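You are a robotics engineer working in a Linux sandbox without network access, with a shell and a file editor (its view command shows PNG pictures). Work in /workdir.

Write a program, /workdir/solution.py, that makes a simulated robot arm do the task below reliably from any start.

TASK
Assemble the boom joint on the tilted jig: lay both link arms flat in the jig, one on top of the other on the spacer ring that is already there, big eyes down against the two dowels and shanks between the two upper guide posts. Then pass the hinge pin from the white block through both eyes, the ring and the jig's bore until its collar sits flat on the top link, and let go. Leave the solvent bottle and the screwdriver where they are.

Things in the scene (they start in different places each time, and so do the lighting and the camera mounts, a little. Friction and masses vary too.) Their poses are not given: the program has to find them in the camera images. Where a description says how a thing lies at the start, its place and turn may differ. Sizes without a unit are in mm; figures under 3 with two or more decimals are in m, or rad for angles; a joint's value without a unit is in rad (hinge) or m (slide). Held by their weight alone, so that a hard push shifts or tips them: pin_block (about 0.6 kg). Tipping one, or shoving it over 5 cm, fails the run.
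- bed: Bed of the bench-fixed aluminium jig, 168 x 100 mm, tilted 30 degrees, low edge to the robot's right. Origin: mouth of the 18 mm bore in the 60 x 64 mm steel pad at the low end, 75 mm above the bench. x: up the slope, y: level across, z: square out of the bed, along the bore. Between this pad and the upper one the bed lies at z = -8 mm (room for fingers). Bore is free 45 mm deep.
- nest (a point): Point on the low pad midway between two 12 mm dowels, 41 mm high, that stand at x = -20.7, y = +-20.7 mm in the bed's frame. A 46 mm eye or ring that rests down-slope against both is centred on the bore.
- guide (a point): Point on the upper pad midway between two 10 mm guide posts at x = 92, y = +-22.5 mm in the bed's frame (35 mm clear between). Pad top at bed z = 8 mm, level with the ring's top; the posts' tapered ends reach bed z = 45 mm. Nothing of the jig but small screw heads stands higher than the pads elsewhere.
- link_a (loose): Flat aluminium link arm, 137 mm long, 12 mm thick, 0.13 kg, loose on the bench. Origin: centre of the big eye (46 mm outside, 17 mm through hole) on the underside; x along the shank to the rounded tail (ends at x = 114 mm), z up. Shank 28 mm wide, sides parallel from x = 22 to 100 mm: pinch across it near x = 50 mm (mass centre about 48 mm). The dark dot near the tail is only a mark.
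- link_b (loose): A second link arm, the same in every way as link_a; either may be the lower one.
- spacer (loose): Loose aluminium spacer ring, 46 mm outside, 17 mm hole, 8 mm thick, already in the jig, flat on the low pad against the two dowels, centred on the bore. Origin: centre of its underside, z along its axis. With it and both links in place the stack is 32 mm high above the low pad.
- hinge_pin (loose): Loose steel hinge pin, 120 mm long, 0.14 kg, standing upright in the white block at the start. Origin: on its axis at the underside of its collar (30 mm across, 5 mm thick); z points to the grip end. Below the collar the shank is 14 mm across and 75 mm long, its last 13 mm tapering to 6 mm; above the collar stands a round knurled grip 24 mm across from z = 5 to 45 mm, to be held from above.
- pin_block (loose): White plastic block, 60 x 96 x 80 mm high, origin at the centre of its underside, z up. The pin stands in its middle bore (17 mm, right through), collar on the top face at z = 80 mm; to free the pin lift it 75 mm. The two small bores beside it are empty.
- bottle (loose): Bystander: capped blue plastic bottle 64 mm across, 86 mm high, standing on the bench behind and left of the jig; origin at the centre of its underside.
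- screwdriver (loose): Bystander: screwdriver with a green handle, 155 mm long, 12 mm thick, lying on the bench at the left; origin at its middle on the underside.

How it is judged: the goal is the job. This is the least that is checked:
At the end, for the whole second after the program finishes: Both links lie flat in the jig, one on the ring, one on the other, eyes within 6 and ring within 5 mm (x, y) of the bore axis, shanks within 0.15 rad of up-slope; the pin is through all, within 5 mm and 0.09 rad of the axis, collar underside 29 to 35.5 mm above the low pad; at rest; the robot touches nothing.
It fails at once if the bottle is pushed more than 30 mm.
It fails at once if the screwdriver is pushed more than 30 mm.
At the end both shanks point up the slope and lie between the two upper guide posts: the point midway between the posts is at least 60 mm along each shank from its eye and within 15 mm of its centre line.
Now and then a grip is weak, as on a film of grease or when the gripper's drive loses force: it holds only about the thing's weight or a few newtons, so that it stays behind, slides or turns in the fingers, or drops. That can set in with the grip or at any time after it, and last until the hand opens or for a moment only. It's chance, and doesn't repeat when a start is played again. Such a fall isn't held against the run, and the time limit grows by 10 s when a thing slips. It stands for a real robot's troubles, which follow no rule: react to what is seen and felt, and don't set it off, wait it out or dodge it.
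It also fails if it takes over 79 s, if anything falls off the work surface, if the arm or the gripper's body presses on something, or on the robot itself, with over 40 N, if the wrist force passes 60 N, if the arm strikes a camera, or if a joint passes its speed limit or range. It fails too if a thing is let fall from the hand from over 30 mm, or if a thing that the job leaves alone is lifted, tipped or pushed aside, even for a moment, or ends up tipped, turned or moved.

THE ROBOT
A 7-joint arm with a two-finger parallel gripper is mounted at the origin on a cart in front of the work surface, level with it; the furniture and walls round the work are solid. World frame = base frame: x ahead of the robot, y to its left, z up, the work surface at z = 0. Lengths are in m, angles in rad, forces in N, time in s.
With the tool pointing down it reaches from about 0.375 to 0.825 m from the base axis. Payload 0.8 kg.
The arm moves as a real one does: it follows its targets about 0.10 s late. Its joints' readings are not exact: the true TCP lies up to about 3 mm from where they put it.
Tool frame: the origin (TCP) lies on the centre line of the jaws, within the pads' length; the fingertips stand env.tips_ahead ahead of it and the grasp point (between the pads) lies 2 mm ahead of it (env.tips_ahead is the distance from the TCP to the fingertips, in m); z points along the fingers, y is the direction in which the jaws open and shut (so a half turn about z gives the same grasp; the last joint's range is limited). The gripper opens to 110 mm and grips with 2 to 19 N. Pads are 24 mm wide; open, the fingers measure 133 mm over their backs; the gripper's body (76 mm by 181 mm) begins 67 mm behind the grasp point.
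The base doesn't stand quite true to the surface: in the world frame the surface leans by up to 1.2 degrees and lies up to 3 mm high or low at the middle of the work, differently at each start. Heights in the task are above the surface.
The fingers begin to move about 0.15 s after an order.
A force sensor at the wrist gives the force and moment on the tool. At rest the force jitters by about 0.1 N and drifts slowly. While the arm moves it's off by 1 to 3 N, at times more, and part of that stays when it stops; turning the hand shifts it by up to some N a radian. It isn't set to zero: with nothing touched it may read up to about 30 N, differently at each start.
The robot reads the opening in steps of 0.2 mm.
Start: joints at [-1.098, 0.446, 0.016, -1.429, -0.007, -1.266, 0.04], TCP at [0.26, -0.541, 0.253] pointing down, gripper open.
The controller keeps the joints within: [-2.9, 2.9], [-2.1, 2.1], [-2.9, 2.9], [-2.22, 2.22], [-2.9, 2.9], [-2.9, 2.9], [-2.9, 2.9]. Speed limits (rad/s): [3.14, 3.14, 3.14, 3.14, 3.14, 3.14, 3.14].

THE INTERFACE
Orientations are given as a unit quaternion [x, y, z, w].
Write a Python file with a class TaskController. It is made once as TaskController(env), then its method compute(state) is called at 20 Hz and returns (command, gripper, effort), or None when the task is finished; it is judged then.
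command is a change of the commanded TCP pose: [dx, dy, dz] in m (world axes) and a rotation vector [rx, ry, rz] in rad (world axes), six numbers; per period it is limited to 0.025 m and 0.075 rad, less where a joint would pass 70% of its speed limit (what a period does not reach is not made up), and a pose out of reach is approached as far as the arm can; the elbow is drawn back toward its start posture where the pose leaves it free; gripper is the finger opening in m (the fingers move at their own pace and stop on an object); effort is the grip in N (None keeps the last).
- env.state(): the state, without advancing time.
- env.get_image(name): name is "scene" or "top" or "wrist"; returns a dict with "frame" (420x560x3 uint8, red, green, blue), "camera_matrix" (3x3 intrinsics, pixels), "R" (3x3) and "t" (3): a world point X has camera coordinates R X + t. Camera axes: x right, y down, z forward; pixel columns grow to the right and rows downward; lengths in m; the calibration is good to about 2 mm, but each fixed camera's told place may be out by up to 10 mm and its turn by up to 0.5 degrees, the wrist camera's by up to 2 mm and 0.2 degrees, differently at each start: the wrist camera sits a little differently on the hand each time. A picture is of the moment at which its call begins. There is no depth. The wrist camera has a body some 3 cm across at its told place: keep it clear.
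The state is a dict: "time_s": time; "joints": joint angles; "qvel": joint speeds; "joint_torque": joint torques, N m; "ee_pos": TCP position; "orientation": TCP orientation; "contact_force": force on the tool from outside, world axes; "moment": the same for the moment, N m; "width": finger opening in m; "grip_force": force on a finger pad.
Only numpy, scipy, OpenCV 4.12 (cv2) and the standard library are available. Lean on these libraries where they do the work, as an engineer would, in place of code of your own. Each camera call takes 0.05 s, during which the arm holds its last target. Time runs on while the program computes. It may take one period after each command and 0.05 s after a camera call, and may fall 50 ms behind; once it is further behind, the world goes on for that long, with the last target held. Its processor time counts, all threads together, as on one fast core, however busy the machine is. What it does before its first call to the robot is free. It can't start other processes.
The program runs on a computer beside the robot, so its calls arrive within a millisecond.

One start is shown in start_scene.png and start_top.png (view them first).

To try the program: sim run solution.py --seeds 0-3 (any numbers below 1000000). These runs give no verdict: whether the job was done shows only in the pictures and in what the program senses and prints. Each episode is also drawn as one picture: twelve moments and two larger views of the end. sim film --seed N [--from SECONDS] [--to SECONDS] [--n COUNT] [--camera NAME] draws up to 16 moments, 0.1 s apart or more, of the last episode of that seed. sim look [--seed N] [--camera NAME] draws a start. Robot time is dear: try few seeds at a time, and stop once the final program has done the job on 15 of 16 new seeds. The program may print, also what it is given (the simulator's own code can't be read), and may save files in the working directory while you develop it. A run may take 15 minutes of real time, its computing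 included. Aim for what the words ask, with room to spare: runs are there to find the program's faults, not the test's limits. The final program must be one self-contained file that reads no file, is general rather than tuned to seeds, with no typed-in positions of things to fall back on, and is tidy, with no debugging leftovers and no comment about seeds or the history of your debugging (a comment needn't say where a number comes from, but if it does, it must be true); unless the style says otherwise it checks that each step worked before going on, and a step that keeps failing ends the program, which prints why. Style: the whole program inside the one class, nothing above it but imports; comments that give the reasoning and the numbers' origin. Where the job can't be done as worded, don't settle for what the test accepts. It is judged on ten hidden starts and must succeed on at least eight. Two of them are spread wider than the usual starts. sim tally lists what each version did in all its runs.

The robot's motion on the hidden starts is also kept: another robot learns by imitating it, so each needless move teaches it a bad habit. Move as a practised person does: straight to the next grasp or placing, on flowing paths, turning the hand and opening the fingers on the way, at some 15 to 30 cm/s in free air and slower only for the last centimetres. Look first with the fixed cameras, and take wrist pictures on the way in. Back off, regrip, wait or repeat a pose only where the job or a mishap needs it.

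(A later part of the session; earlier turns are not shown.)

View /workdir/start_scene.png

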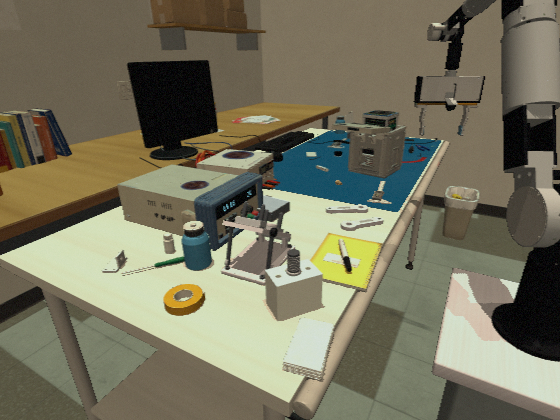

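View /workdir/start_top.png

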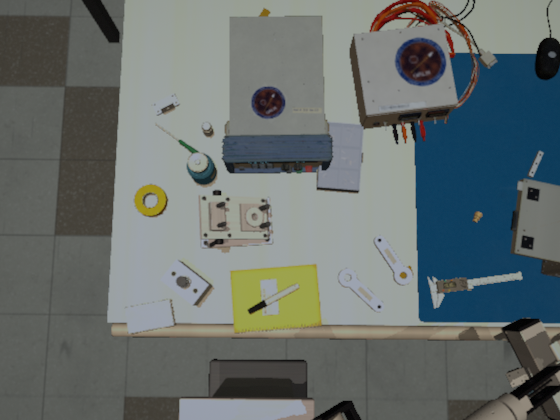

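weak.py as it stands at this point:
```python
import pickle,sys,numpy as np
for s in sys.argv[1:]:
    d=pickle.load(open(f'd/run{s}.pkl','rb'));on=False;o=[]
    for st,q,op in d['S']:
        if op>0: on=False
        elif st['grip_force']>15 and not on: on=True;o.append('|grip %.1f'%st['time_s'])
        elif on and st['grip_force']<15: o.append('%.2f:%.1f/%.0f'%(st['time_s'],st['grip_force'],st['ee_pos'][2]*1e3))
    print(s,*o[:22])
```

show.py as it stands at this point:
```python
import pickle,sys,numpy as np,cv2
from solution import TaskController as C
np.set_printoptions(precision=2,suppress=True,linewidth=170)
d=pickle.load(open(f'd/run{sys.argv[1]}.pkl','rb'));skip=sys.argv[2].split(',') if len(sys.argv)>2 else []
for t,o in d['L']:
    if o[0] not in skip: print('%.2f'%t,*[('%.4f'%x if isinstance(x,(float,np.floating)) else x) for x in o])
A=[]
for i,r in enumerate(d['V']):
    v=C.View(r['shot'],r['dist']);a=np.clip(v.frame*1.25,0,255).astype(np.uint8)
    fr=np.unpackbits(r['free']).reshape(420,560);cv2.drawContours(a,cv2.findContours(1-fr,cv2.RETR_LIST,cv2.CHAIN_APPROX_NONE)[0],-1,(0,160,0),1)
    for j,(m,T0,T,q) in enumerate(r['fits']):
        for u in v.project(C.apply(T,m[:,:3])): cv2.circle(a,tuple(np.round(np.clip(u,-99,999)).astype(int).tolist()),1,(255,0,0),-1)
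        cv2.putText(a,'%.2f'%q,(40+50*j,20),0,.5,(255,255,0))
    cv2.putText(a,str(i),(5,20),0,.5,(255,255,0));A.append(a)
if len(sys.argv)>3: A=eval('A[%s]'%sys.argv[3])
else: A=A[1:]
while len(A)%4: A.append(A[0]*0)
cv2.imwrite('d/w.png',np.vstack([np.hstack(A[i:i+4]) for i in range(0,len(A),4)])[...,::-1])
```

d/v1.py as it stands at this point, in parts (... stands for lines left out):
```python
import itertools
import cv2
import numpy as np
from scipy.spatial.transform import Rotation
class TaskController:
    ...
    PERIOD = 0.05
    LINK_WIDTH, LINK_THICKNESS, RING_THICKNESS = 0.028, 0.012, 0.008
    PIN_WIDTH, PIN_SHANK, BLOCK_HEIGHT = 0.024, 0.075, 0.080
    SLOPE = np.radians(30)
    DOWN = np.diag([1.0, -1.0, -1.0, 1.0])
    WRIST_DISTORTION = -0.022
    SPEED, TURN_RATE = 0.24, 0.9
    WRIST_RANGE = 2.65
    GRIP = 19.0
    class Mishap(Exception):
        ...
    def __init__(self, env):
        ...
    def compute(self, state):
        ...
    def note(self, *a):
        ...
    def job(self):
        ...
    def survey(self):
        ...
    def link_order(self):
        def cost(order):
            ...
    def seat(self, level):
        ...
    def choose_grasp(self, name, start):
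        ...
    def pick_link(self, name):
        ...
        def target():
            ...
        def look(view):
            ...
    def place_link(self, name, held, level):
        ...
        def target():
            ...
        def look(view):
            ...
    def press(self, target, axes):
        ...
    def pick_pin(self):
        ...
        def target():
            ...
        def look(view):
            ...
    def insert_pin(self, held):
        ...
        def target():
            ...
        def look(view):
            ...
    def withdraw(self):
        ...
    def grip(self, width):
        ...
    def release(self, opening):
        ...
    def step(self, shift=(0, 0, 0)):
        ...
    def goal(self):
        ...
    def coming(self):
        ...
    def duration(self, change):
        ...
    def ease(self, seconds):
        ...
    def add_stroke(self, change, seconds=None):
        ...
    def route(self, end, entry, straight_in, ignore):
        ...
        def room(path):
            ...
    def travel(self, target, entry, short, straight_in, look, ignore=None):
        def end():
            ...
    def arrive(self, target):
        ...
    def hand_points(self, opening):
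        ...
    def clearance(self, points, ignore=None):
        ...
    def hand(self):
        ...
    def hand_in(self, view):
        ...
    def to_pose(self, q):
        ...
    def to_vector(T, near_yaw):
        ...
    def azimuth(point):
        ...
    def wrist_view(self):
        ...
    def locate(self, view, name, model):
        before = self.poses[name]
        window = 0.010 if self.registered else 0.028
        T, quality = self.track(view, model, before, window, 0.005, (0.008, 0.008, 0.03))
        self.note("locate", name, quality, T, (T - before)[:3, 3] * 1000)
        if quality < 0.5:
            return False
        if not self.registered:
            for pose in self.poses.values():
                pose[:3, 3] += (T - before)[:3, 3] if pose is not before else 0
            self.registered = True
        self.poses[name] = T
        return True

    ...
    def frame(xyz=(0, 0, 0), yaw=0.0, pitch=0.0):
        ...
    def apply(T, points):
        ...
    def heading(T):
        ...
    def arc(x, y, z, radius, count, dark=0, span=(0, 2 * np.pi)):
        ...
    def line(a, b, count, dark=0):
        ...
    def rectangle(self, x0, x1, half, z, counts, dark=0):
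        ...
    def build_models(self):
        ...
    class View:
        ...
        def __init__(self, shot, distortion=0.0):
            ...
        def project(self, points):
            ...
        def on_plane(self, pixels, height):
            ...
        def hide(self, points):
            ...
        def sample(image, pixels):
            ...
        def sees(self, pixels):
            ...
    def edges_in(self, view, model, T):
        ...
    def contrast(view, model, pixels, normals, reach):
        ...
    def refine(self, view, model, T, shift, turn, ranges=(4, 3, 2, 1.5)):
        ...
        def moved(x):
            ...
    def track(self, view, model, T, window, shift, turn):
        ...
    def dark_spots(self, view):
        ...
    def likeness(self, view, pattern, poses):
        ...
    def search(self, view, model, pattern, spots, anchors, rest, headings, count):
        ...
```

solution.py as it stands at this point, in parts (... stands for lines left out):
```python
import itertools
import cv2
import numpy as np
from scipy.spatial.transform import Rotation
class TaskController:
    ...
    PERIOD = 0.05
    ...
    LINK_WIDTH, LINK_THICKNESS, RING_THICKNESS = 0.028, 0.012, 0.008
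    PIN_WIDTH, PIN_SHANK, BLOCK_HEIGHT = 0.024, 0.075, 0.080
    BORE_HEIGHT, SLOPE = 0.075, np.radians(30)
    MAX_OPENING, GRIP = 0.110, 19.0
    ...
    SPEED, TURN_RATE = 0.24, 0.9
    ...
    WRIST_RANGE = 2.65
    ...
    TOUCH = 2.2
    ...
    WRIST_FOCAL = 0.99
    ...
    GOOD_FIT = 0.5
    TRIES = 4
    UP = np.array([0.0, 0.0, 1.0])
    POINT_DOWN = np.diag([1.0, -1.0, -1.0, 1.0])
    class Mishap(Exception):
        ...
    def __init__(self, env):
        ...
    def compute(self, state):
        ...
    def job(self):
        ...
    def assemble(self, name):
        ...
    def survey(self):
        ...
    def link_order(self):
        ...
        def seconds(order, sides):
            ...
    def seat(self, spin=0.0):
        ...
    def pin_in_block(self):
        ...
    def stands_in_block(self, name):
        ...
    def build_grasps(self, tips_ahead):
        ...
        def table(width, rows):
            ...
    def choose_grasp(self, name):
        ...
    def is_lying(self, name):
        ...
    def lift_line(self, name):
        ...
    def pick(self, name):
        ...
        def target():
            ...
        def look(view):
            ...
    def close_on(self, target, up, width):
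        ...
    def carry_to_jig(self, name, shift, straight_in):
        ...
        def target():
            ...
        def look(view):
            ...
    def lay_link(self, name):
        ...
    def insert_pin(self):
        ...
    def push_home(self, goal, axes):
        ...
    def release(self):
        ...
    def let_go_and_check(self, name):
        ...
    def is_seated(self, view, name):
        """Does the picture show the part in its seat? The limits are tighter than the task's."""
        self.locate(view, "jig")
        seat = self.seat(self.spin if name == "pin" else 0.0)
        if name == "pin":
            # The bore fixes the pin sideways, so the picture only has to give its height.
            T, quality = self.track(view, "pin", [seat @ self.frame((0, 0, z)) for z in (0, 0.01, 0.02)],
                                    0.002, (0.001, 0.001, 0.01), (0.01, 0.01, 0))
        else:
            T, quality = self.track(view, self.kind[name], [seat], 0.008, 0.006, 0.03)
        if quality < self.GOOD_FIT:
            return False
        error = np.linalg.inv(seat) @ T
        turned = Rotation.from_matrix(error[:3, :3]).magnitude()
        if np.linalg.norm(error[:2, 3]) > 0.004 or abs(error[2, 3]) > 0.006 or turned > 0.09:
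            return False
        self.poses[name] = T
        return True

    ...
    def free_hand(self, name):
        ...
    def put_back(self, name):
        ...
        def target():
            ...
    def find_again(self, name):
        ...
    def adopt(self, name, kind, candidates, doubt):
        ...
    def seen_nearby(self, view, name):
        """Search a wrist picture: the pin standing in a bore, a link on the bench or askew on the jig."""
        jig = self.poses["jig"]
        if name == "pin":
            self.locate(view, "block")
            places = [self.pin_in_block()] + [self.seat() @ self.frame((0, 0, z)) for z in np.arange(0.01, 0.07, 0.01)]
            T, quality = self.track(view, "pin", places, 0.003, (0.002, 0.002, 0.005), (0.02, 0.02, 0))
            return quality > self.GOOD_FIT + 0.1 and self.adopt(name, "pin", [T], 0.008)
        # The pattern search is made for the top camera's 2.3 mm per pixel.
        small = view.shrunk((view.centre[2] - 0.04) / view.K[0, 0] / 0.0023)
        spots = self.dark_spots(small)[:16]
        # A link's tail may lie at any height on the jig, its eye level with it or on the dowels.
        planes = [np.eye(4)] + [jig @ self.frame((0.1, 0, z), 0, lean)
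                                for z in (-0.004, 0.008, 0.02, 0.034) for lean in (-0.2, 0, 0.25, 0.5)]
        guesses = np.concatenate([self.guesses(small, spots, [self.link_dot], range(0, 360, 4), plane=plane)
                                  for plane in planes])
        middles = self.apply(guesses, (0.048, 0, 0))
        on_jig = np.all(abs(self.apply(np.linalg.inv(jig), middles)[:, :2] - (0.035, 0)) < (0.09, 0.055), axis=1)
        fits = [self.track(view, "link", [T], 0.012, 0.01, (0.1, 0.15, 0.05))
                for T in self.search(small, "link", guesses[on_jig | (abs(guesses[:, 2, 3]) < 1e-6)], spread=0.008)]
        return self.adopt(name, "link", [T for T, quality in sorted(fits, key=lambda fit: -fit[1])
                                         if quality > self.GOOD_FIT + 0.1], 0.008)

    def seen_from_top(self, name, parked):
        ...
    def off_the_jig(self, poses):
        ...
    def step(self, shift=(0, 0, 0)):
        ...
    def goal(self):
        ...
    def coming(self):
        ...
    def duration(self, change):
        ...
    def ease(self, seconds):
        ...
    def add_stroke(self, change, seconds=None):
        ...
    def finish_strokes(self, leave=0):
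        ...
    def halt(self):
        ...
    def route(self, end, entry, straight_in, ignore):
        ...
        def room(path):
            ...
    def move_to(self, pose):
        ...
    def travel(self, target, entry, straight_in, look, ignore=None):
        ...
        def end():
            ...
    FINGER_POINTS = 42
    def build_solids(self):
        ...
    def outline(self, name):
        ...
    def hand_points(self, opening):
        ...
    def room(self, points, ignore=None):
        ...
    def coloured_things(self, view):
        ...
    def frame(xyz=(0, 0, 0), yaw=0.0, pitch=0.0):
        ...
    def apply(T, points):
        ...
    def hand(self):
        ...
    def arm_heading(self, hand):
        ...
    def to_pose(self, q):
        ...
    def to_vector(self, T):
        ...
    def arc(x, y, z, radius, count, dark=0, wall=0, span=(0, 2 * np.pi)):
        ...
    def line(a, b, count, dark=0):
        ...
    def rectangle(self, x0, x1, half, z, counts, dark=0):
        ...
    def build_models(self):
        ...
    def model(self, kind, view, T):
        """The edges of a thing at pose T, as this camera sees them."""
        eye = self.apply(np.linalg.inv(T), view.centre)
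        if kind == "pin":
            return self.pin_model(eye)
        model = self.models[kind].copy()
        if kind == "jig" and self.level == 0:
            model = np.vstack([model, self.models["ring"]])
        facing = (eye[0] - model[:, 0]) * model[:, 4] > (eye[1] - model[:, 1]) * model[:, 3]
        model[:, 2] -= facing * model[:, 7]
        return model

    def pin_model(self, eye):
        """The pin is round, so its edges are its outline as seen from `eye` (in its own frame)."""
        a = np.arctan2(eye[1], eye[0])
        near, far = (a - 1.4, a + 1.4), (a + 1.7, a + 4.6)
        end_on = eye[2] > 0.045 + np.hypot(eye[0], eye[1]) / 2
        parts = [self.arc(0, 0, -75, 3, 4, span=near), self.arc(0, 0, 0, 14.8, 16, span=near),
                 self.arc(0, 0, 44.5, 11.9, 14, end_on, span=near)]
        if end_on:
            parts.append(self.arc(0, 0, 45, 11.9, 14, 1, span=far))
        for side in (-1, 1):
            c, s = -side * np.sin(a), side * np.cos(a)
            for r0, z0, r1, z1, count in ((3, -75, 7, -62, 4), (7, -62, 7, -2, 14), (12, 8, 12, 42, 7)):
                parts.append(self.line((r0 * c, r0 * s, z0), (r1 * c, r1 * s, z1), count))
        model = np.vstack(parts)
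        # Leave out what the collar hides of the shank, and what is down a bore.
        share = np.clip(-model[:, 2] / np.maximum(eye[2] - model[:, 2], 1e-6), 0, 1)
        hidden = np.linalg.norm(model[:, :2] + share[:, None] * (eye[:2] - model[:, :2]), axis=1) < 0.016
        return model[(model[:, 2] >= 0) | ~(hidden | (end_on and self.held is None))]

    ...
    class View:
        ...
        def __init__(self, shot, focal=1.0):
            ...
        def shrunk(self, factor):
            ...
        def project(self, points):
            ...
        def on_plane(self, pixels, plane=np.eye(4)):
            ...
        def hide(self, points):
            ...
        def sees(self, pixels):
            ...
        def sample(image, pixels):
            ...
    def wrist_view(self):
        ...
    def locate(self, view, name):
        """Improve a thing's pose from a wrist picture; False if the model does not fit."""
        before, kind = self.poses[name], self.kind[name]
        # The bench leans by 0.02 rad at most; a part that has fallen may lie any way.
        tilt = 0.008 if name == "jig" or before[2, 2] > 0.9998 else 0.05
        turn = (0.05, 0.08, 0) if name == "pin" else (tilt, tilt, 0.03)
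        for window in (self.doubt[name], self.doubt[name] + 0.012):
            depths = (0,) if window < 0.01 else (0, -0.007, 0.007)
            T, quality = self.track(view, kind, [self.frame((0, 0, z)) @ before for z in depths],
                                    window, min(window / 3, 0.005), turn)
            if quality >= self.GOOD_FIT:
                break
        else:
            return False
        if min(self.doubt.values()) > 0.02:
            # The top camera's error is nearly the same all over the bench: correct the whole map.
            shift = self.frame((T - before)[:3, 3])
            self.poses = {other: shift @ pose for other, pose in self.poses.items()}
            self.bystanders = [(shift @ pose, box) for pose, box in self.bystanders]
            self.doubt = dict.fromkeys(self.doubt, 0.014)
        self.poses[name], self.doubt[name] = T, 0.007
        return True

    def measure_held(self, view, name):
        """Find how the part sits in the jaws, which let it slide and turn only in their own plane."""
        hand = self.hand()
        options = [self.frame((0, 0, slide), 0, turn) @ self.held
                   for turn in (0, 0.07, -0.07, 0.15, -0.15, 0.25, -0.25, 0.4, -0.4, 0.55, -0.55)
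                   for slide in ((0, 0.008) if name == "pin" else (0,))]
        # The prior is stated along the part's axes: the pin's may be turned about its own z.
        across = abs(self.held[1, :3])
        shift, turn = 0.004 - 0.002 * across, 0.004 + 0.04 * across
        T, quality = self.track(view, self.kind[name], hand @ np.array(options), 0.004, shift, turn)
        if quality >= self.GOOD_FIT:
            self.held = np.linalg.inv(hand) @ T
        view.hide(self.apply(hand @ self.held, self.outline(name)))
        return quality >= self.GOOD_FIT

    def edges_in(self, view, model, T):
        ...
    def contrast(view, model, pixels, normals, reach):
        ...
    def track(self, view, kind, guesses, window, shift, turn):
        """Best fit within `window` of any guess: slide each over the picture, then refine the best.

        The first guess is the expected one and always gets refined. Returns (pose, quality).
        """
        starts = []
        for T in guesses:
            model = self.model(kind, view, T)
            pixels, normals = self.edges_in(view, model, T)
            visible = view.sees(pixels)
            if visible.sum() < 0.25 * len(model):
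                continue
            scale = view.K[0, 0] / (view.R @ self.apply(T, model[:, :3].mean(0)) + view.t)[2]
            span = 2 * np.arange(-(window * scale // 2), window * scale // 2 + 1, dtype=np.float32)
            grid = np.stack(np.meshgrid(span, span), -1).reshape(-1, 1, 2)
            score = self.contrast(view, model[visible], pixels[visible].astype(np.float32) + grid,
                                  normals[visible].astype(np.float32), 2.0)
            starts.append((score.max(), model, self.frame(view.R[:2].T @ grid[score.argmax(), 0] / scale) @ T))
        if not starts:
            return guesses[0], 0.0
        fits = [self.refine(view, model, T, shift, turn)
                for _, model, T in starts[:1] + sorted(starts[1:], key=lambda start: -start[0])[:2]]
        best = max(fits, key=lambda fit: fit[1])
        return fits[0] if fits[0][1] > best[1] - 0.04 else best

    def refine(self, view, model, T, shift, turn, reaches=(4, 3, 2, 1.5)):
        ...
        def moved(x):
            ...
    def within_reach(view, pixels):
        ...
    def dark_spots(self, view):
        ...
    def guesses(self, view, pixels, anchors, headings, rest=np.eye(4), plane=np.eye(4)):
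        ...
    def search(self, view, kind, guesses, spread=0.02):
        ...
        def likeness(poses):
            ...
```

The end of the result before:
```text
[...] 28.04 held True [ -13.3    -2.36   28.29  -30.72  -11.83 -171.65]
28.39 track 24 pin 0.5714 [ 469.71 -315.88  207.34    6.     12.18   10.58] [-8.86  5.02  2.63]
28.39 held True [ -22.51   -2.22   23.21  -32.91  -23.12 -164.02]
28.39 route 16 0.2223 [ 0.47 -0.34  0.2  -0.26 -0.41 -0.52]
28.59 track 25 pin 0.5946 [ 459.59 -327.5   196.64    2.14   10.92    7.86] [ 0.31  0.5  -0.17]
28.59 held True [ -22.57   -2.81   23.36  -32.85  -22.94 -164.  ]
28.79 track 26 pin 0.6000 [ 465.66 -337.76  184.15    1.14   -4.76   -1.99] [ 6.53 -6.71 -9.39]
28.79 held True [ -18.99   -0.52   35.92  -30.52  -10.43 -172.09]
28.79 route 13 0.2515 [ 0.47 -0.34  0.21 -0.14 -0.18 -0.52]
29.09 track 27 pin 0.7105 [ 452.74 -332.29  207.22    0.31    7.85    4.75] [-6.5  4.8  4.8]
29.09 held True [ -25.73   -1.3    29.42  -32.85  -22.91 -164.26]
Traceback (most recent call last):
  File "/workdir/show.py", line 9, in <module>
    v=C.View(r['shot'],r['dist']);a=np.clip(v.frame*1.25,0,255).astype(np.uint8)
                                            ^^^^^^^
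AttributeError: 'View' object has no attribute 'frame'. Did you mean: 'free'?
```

```bash
cd /workdir; sed -i "s/v.frame\*1.25/v.shot['frame']*1.25/" show.py; for s in 0 2 3 4 6 7 9 11; do echo == $s; python3 show.py $s | grep -A14 "grasp pin" | grep -E "held|grasp|pin"|head -7; done; python3 weak.py $(seq 0 11) | cut -c1-200
cat > pv.py <<'E'
import pickle,sys,numpy as np,cv2
from solution import TaskController as C
A=[]
for s in sys.argv[1:]:
    d=pickle.load(open(f'd/run{s}.pkl','rb'));R=[r for r in d['V'] if any(f[1]=='pin' for f in r['fits'])];col=[]
    for r in (R[0],R[2],R[3]):
        v=C.View(r['shot'],r['dist']);a=cv2.resize(np.clip(v.shot['frame']*1.4,0,255).astype(np.uint8),None,fx=2,fy=2,interpolation=cv2.INTER_CUBIC)
        m,k,T,q=[f for f in r['fits'] if f[1]=='pin'][0];P=v.project(C.apply(T,m[:,:3]))
        for u in P: cv2.circle(a,tuple(np.round(u*2+.5).astype(int).tolist()),1,(255,0,0),-1)
        a=a[320:800,520:820].copy();cv2.putText(a,'%s %.2f'%(s,q),(5,20),0,.6,(0,0,255),2);col.append(a)
    A.append(np.vstack(col))
cv2.imwrite('d/w.png',np.hstack(A)[...,::-1])
E
python3 pv.py 0 1 2 3 6 7 9
```

View /workdir/d/w.png

```text
== 0
14.97 grasp pin [  0.   0.  26.  60.   0. 180.] 0.0480 -2.6180
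19.68 track 18 pin 0.6949 [ 557.97 -145.85  259.63  -36.05   20.11   12.89] [-0.09 -1.5   0.8 ]
19.68 held True [ -1.34   0.68  25.2   60.01  -1.17 176.61]
19.93 track 19 pin 0.7966 [ 581.77 -101.56  234.49  -41.01   23.34   14.58] [0.31 0.49 0.71]
19.93 held True [ -0.73   0.69  24.53  60.01  -1.09 176.63]
20.23 track 20 pin 0.8136 [585.59 -64.79 200.   -43.64  24.99  16.74] [0.04 0.24 0.18]
20.23 held True [ -0.49   0.6   24.36  60.    -1.03 176.85]
== 2
14.53 grasp pin [  0.   0.  26. -30.   0. 180.] 0.0480 -1.0472
18.82 track 18 pin 0.7778 [568.23  41.61 261.28  37.34   1.85  24.53] [-5.12  2.65 -0.1 ]
18.82 held True [  -5.76    0.27   26.1   -30.27   -7.3  -175.55]
19.27 track 19 pin 0.7872 [595.06 -33.8  232.05  46.65 -10.19  27.7 ] [-2.93  1.52 -2.1 ]
19.27 held True [  -9.33    0.41   27.69  -30.48   -9.82 -173.53]
19.68 track 20 pin 0.7115 [599.68 -37.73 188.36  48.43 -14.96  27.34] [ 0.01  0.35 -0.6 ]
19.68 held True [  -9.61    0.1    28.24  -30.46   -9.59 -173.25]
== 3
14.71 grasp pin [  0.   0.  26.  45.   0. 180.] 0.0480 -2.3562
19.11 track 18 pin 0.6727 [ 565.79 -184.42  236.92  -32.07   16.16   13.46] [-5.6  -5.63 -2.  ]
19.11 held True [ -7.94   0.02  28.    45.32  -6.06 173.79]
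19.41 track 19 pin 0.7018 [ 586.1  -121.63  218.14  -40.64   18.82   19.58] [ 0.27 -0.18 -0.49]
19.41 held True [ -7.95   0.34  28.49  45.28  -5.67 173.92]
19.71 track 20 pin 0.6842 [594.16 -84.6  195.2  -44.44  18.99  23.  ] [ 0.2  -0.15 -0.14]
19.71 held True [ -7.93   0.58  28.64  45.26  -5.49 173.89]
== 4
15.14 grasp pin [  0.   0.  26. -30.   0. 180.] 0.0480 -1.0472
19.54 track 18 pin 0.5147 [553.92  17.51 259.58  32.25  -4.94  20.63] [ 1.51 -0.69 -0.73]
19.54 held True [   1.66   -0.16   26.73  -30.     -0.45 -179.6 ]
19.94 track 19 pin 0.6964 [565.26 -57.52 234.79  42.23  -8.27  26.  ] [-2.02  0.72  2.18]
19.94 held True [  -0.43    0.24   24.54  -30.08   -3.9  -178.53]
20.39 track 20 pin 0.8049 [566.42 -73.22 195.1   47.72  -7.88  29.64] [-3.58  2.66  2.47]
20.39 held True [  -4.67   -0.31   21.76  -30.66  -11.29 -174.5 ]
== 6
15.33 grasp pin [  0.   0.  26. -45.   0. 180.] 0.0480 -0.7854
19.68 track 18 pin 0.6545 [533.81  25.09 263.9   36.76  -3.65  24.91] [-4.78  3.94  0.99]
19.68 held True [  -6.17    0.6    25.01  -45.38   -6.54 -173.27]
20.08 track 19 pin 0.6182 [565.67 -41.71 238.84  44.15 -16.48  23.07] [-0.68  0.67 -1.03]
20.08 held True [  -7.27    0.6    25.87  -45.43   -6.97 -172.72]
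20.53 track 20 pin 0.7381 [572.59 -53.16 193.39  48.88 -17.91  23.98] [-2.91  1.77 -1.41]
20.53 held True [ -10.78    1.4    26.69  -45.85   -9.79 -170.46]
== 7
15.30 grasp pin [  0.   0.  26.  75.   0. 180.] 0.0480 -2.8798
19.50 track 18 pin 0.6167 [ 558.94 -186.12  206.18  -30.75   16.09    6.48] [-0.98 -3.   -0.17]
19.50 held True [ -3.15  -0.17  26.17  75.    -0.55 175.23]
19.90 track 19 pin 0.6667 [ 599.55 -124.05  216.2   -44.09   24.84    9.82] [ 0.12 -0.01  0.13]
19.90 held True [ -3.11  -0.05  26.04  74.98  -0.3  175.18]
20.30 track 20 pin 0.6842 [611.27 -92.32 194.75 -48.76  28.42   9.42] [ 0.07 -0.08  0.19]
20.30 held True [ -3.15   0.03  25.85  74.97  -0.22 174.96]
== 9
14.90 grasp pin [  0.   0.  26. -45.   0. 180.] 0.0480 -0.7854
19.05 track 18 pin 0.8750 [555.04 -63.94 261.23  31.54  -0.22  27.41] [-5.16  5.4   0.27]
19.05 held True [  -7.47   -0.17   25.73  -45.92  -10.16 -169.57]
19.45 track 19 pin 0.7250 [ 586.21 -135.95  229.78   37.08  -15.47   23.56] [-0.13 -0.08  0.16]
19.45 held True [  -7.47   -0.02   25.57  -45.97  -10.44 -169.55]
19.85 track 20 pin 0.8462 [ 594.92 -144.11  190.28   39.24  -20.02   21.61] [-0.11 -0.32  0.21]
19.85 held True [  -7.27    0.28   25.4   -45.98  -10.47 -169.82]
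== 11
27.24 grasp pin [  0.   0.  26. -45.   0. 180.] 0.0480 -0.7854
30.69 track 27 pin 0.7759 [ 529.56 -218.9   194.76   13.77    1.77   11.28] [-2.7   1.    2.57]
30.69 held True [  -2.62    1.2    23.43  -45.13   -4.13 -177.57]
31.14 track 28 pin 0.8136 [ 567.69 -175.42  207.49   32.39  -14.38   20.57] [ 0.38 -0.37  1.17]
31.14 held True [  -2.      1.17   22.31  -45.14   -4.32 -177.41]
42.64 grasp pin [  7.85   0.    24.     0.    55.   180.  ] 0.0480 0.0000
43.76 track 41 pin 0.1905 [ 314.51 -712.63   19.24  102.15  -89.31 -179.87] [  4.24 -19.63 -28.83]
0 |grip 3.5 |grip 10.8 |grip 18.0
1 |grip 3.2 |grip 10.7 |grip 19.6
2 |grip 3.7 |grip 10.8 |grip 17.1
3 |grip 3.1 |grip 10.7 |grip 17.6
4 |grip 4.1 |grip 11.7 |grip 17.8
5 |grip 5.0 |grip 11.8 |grip 19.9
6 |grip 2.7 |grip 10.8 |grip 18.0
7 |grip 3.4 |grip 11.2 |grip 18.0
8 |grip 3.2 |grip 11.7 |grip 19.2
9 |grip 2.8 |grip 11.3 |grip 17.5 18.60:11.3/304 18.65:10.3/305
10 |grip 3.2 |grip 12.5 |grip 19.5
11 |grip 2.9 |grip 11.3 |grip 22.1 |grip 29.7
```

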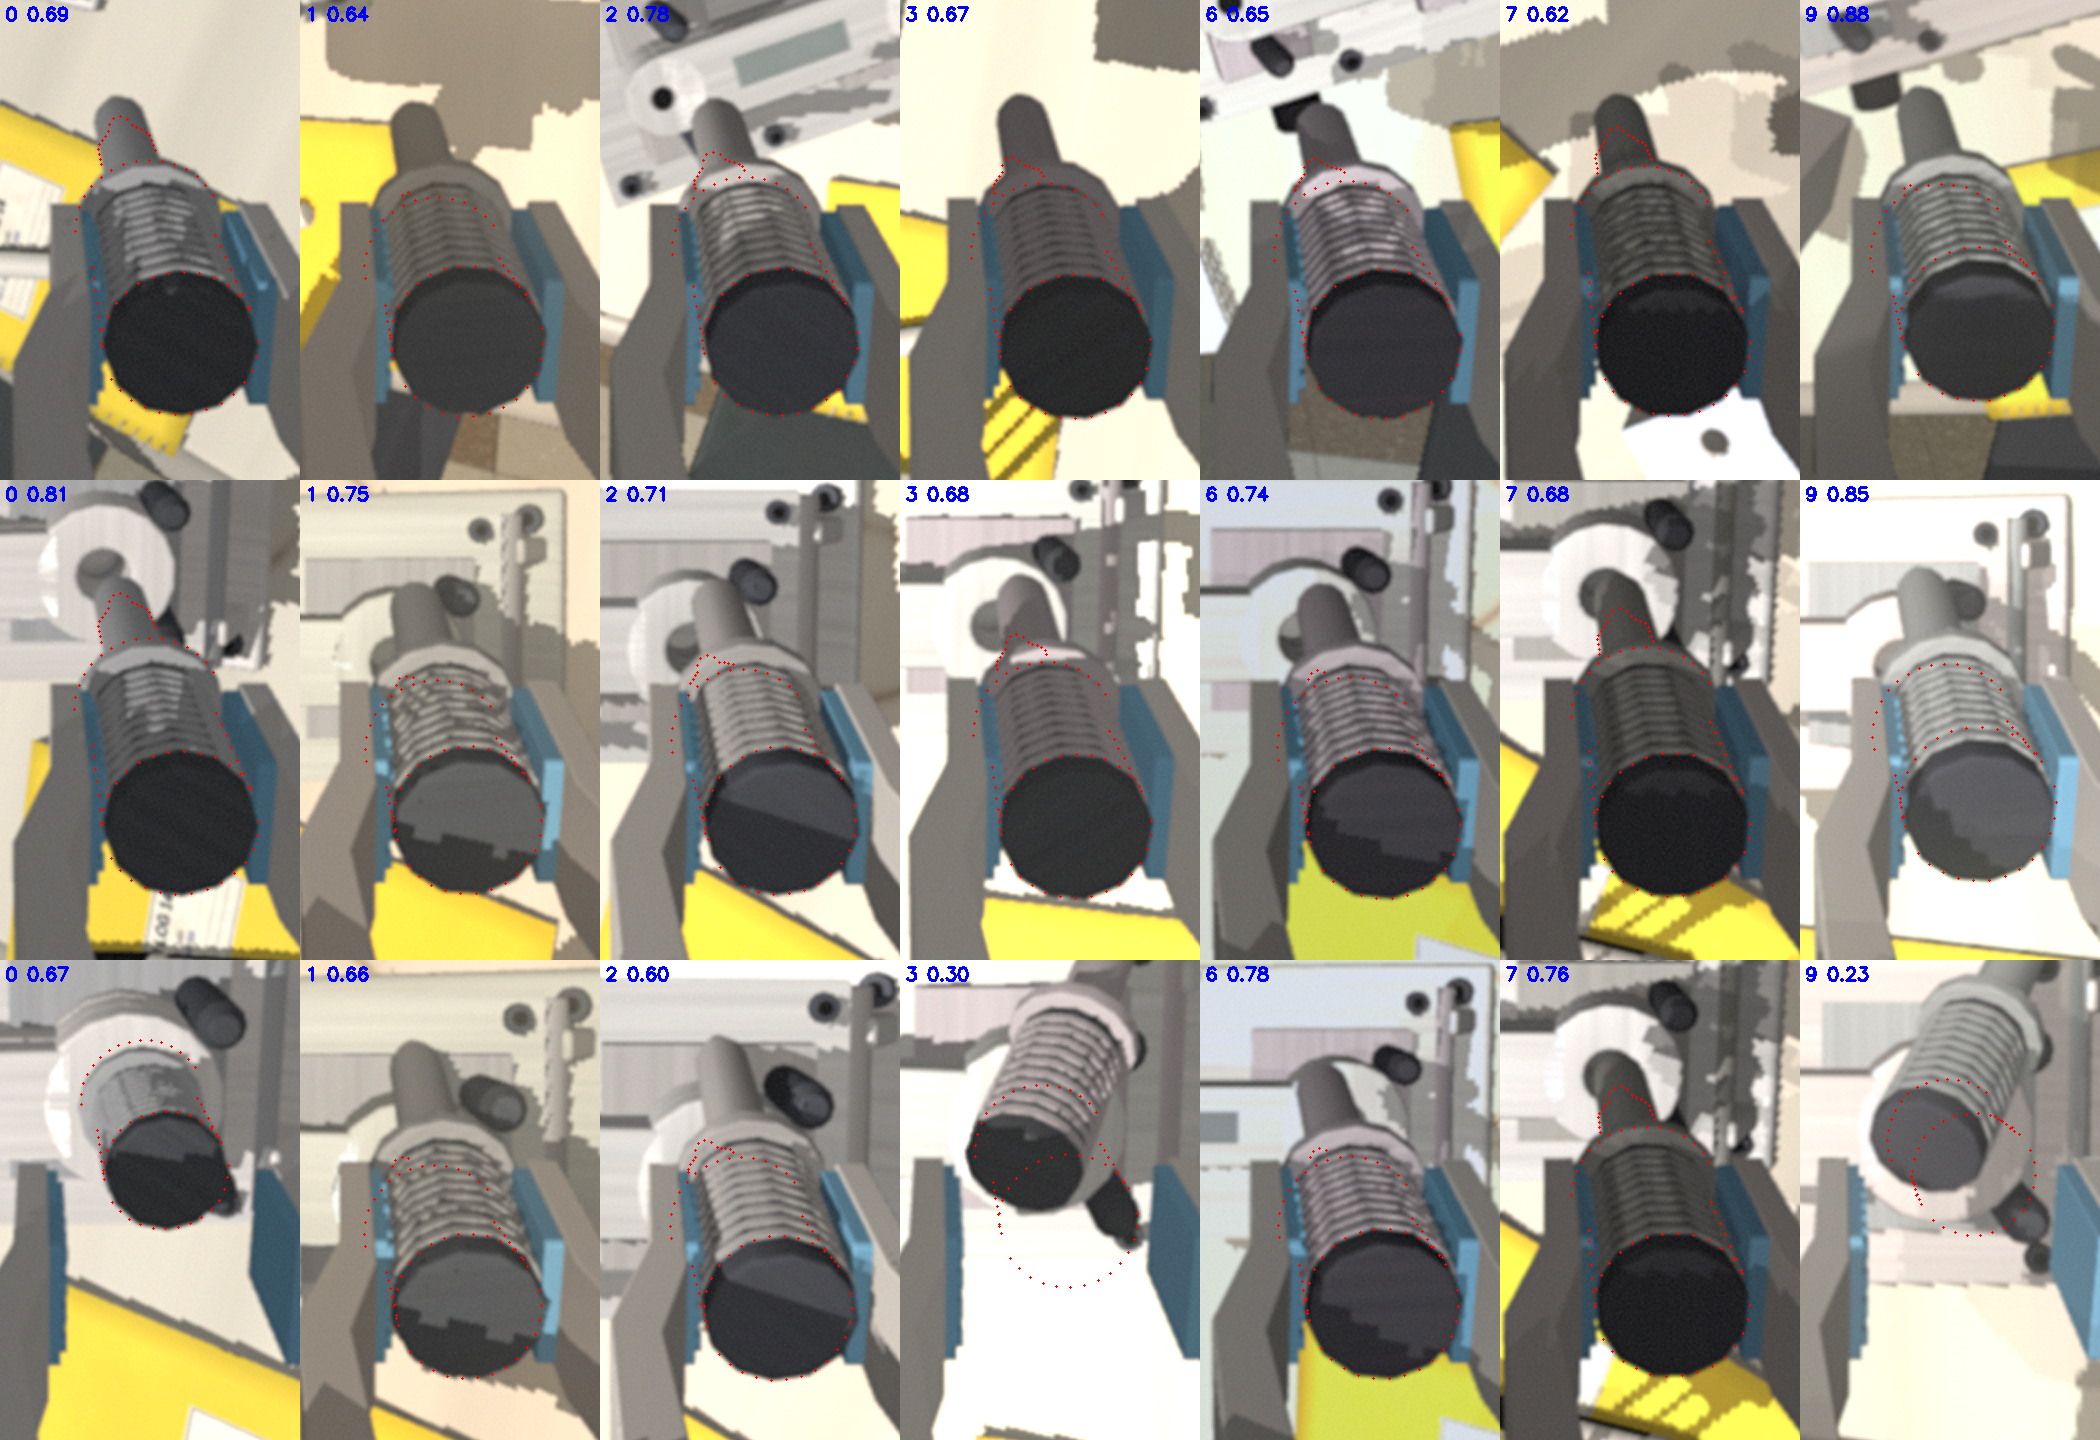

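```bash
cd /workdir; python3 - <<'E'
s=open('solution.py').read()
i=s.index("    def pin_model(self");j=s.index("    # ---",i)
s=s[:i]+'''    def pin_model(self, eye, with_shank):
        """The pin is round, so its edges are its outline as seen from `eye` (in its own frame).

        Its steel is darker than the bench and the jig, and its end face darker still.
        """
        a, off_axis = np.arctan2(eye[1], eye[0]), np.hypot(eye[0], eye[1])

        def rim(z, radius, count, start, stop, dark=1):
            return self.arc(0, 0, z, radius, count, dark, span=(a + start, a + stop))

        def flanks(angle, r0, z0, r1, z1, count):
            left, right = ([(r * np.cos(b), r * np.sin(b), z) for r, z in ((r0, z0), (r1, z1))]
                           for b in (a + angle, a - angle))
            return np.vstack([self.line(*left, count, 1), self.line(*right[::-1], count, 1)])

        if eye[2] > 0.045 + off_axis / 2:  # seen from the grip end
            parts = [rim(44.5, 11.8, 14, -1.4, 1.4), rim(45, 11.8, 14, 1.7, 4.6), rim(0, 14.7, 14, -1.3, 1.3, 0)]
        else:
            parts = [rim(45, 11.8, 8, -1.2, 1.2, 0), flanks(np.pi / 2, 11.8, 8, 11.8, 43, 10)]
        if with_shank:
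            # The taper loses 4 mm of radius in 13 mm; the sight line grazes it at this angle.
            graze = np.arccos(np.clip(4 / 13 * (eye[2] + 0.069) / off_axis, -1, 1))
            parts += [flanks(np.pi / 2, 6.9, -62, 6.9, -2, 16), flanks(graze, 3, -75, 6.9, -62, 3)]
            if graze < 1.1:
                parts += [rim(-62, 6.9, 6, graze, 1.5), rim(-62, 6.9, 6, -1.5, -graze)]
        model = np.vstack(parts)
        share = np.clip(-model[:, 2] / np.maximum(eye[2] - model[:, 2], 1e-6), 0, 1)
        behind_collar = np.linalg.norm(model[:, :2] + share[:, None] * (eye[:2] - model[:, :2]), axis=1) < 0.016
        return model[(model[:, 2] >= 0) | ~behind_collar]

'''+s[j:]
s=s.replace('''        if kind == "pin":
            return self.pin_model(eye)''','''        if kind in ("pin", "pin head"):
            return self.pin_model(eye, with_shank=kind == "pin")''')
s=s.replace('''self.track(view, "pin", [seat @''','''self.track(view, "pin head", [seat @''').replace('''self.track(view, "pin", places''','''self.track(view, "pin head", places''')
s=s.replace('''        before, kind = self.poses[name], self.kind[name]
''','''        before = self.poses[name]
        kind = "pin head" if name == "pin" and not self.is_lying(name) else self.kind[name]
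''')
i=s.index("        options = [self.frame((0, 0, slide)");j=s.index("        if quality >= self.GOOD_FIT:\n            self.held")
s=s[:i]+'''        # The prior is stated along the part's own axes, of which this one lies across the jaws.
        across = abs(self.held[1, :3])
        prior = 0.004 - 0.002 * across, 0.004 + 0.03 * across
        T, quality = self.track(view, self.kind[name], [hand @ self.held], 0.004, *prior)
        if quality < 0.7:
            # Up to the jig's slope, in steps that the fit can bridge (the pin's tip is on a long lever).
            turns = np.arange(-0.54, 0.55, 0.03 if name == "pin" else 0.09)
            options = [self.held] + [self.frame((0, 0, slide), 0, turn) @ self.held for turn in turns
                                     for slide in ((0, 0.01) if name == "pin" else (0,))]
            T, quality = self.track(view, self.kind[name], hand @ np.array(options), 0.004, *prior)
'''+s[j:]
s=s.replace("starts.append((score.max(), model,","starts.append((score.max() * len(model), model,")
s=s.replace('''        fits = [self.refine(view, model, T, shift, turn)
                for _, model, T in starts[:1] + sorted(starts[1:], key=lambda start: -start[0])[:2]]
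        best = max(fits, key=lambda fit: fit[1])
        return fits[0] if fits[0][1] > best[1] - 0.04 else best
''','''        # Totals are compared, not shares, or a pose that hides most of the model would win.
        starts = starts[:1] + sorted(starts[1:], key=lambda start: -start[0])[:3]
        fits = [self.refine(view, model, T, shift, turn) for _, model, T in starts]
        evidence = np.array([quality * len(start[1]) for (_, quality), start in zip(fits, starts)])
        return fits[0 if evidence[0] > 0.95 * evidence.max() else evidence.argmax()]
''')
open('solution.py','w').write(s)
E
cat > tp.py <<'E'
import pickle,sys,numpy as np,cv2,types,time
from solution import TaskController as C
from scipy.spatial.transform import Rotation as Ro
np.set_printoptions(precision=1,suppress=True,linewidth=170)
st=pickle.load(open('d/s0.pkl','rb'));w=st['wrist'];st=st['state']
c=C(types.SimpleNamespace(state=lambda:st,tips_ahead=.014))
def cam(w): T=np.eye(4);T[:3,:3]=w['R'];T[:3,3]=w['t'];return T
X=cam(w)@c.hand();A=[];Q=[];tr=c.track
def track(*a):
    r=tr(*a);Q.append(r);return r
c.track=track
for s in range(12):
    d=pickle.load(open(f'd/run{s}.pkl','rb'));R=[r for r in d['V'] if any(f[1]=='pin' for f in r['fits'])][:3];col=[]
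    for k,r in enumerate(R):
        v=C.View(r['shot'],r['dist']);H=np.linalg.inv(cam(r['shot']))@X;c.hand=lambda:H
        c.state=dict(width=.0236);c.env=types.SimpleNamespace(state=lambda:c.state,get_image=lambda n:r['shot']);v=c.wrist_view()
        if k==0: c.held=np.linalg.inv(c.frame((0,0,.026),0,0)@c.POINT_DOWN)
        if k==0 and len(sys.argv)>1: c.held=c.frame((0,0,-.005),0,float(sys.argv[1]))@c.held
        Q.clear();t=time.process_time();c.measure_held(v,'pin');t=time.process_time()-t
        print(s,[round(q[1],2) for q in Q],'%.0fms'%(t*1e3),c.held[:3,3]*1e3,'tip',c.apply(c.held,(0,0,-.075))*1e3)
        T=Q[-1][0];m=c.model('pin',v,T);a=cv2.resize(np.clip(v.shot['frame']*1.4,0,255).astype(np.uint8),None,fx=2,fy=2,interpolation=cv2.INTER_CUBIC)
        for u in v.project(C.apply(T,m[:,:3])): cv2.circle(a,tuple(np.round(u*2+.5).astype(int).tolist()),1,(255,0,0),-1)
        col.append(a[380:760,580:800])
    A.append(np.vstack(col))
cv2.imwrite('d/w.png',np.hstack(A[:9])[...,::-1])
E
OMP_NUM_THREADS=1 python3 tp.py
```

View /workdir/d/w.png

```text
0 [np.float64(0.75)] 7ms [ 1.8 -0.1 23.5] tip [ 0.4 -0.  98.5]
0 [np.float64(0.72)] 9ms [ 2.6 -0.1 22. ] tip [ 0.9  0.1 97. ]
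0 [np.float64(0.66), np.float64(0.66)] 229ms [ 2.6 -0.2 21.8] tip [ 0.7  0.  96.7]
1 [np.float64(0.79)] 8ms [-1.3 -0.8 28. ] tip [ -2.1  -0.7 103. ]
1 [np.float64(0.54), np.float64(0.54)] 166ms [ 0.2 -0.8 26.9] tip [ -2.   -0.7 101.8]
1 [np.float64(0.61), np.float64(0.61)] 179ms [-0.9 -0.9 27.1] tip [ -2.1  -0.8 102.1]
2 [np.float64(0.63), np.float64(0.63)] 182ms [ 0.2 -0.3 25.1] tip [ -0.4  -0.4 100.1]
2 [np.float64(0.81)] 8ms [ 2.4 -0.5 22.2] tip [ 0.1 -0.5 97.2]
2 [np.float64(0.44), np.float64(0.44)] 198ms [ 2.4 -0.5 22.2] tip [ 0.1 -0.5 97.2]
3 [np.float64(0.66), np.float64(0.75)] 189ms [-1.4  0.9 27.9] tip [  0.1   1.  102.9]
3 [np.float64(0.64), np.float64(0.64)] 119ms [-2.4  1.  30. ] tip [ -0.1   1.1 105. ]
3 [np.float64(0.71)] 6ms [-2.7  1.2 30.4] tip [ -0.6   1.4 105.4]
4 [np.float64(0.69), np.float64(0.69)] 119ms [-1.5  0.3 24.7] tip [-0.5  0.3 99.7]
4 [np.float64(0.72)] 5ms [-1.7  0.3 25.2] tip [ -0.5   0.3 100.2]
4 [np.float64(0.25), np.float64(0.47)] 120ms [-1.7  0.3 25.2] tip [ -0.5   0.3 100.2]
5 [np.float64(0.63), np.float64(0.63)] 183ms [-0.1 -0.2 26.1] tip [ -1.1  -0.2 101. ]
5 [np.float64(0.68), np.float64(0.68)] 124ms [ 0.2 -0.2 26.2] tip [ -1.2  -0.2 101.2]
5 [np.float64(0.49), np.float64(0.59)] 121ms [ 1.3  0.1 22.7] tip [-2.8  0.  97.6]
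6 [np.float64(0.36), np.float64(0.56)] 111ms [-0.8  1.  25.5] tip [ -2.    1.  100.5]
6 [np.float64(0.81)] 6ms [-0.8  1.  25.7] tip [ -2.1   1.  100.7]
6 [np.float64(0.72)] 5ms [-0.1  0.8 26.6] tip [ -2.5   1.  101.5]
7 [np.float64(0.74)] 5ms [ 0.4  0.2 26.9] tip [  0.1   0.2 101.9]
7 [np.float64(0.65), np.float64(0.76)] 119ms [-2.4  0.3 26.3] tip [  0.8   0.3 101.3]
7 [np.float64(0.57), np.float64(0.57)] 119ms [-1.6  0.3 28.9] tip [ -0.    0.3 103.9]
8 [np.float64(0.66), np.float64(0.71)] 111ms [-3.2 -0.1 26.1] tip [ -1.7  -0.1 101.1]
8 [np.float64(0.67), np.float64(0.67)] 106ms [-3.2 -0.1 25.8] tip [ -1.6  -0.2 100.8]
8 [np.float64(0.31), np.float64(0.35)] 106ms [-3.2 -0.1 25.8] tip [ -1.6  -0.2 100.8]
9 [np.float64(0.65), np.float64(0.75)] 138ms [-1.1  1.5 32.8] tip [  0.9   1.5 107.7]
9 [np.float64(0.75)] 6ms [-0.7  1.4 31.9] tip [  1.2   1.4 106.9]
9 [np.float64(0.58), np.float64(0.58)] 123ms [ 0.2  1.2 32.9] tip [  0.7   1.3 107.9]
10 [np.float64(0.74)] 9ms [-0.7 -1.8 26.3] tip [ -1.3  -1.8 101.3]
10 [np.float64(0.65), np.float64(0.65)] 199ms [ 1.5 -2.  22.9] tip [-0.6 -2.1 97.9]
10 [np.float64(0.8)] 11ms [ 2.2 -2.1 21.6] tip [-0.2 -2.2 96.5]
11 [np.float64(0.84)] 6ms [-0.9  1.  25.5] tip [ -0.1   1.  100.5]
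11 [np.float64(0.23), np.float64(0.27)] 194ms [-0.9  1.  25.5] tip [ -0.1   1.  100.5]
11 [np.float64(0.49), np.float64(0.51)] 161ms [ 0.1  0.6 25. ] tip [ 3.   0.6 99.9]
```

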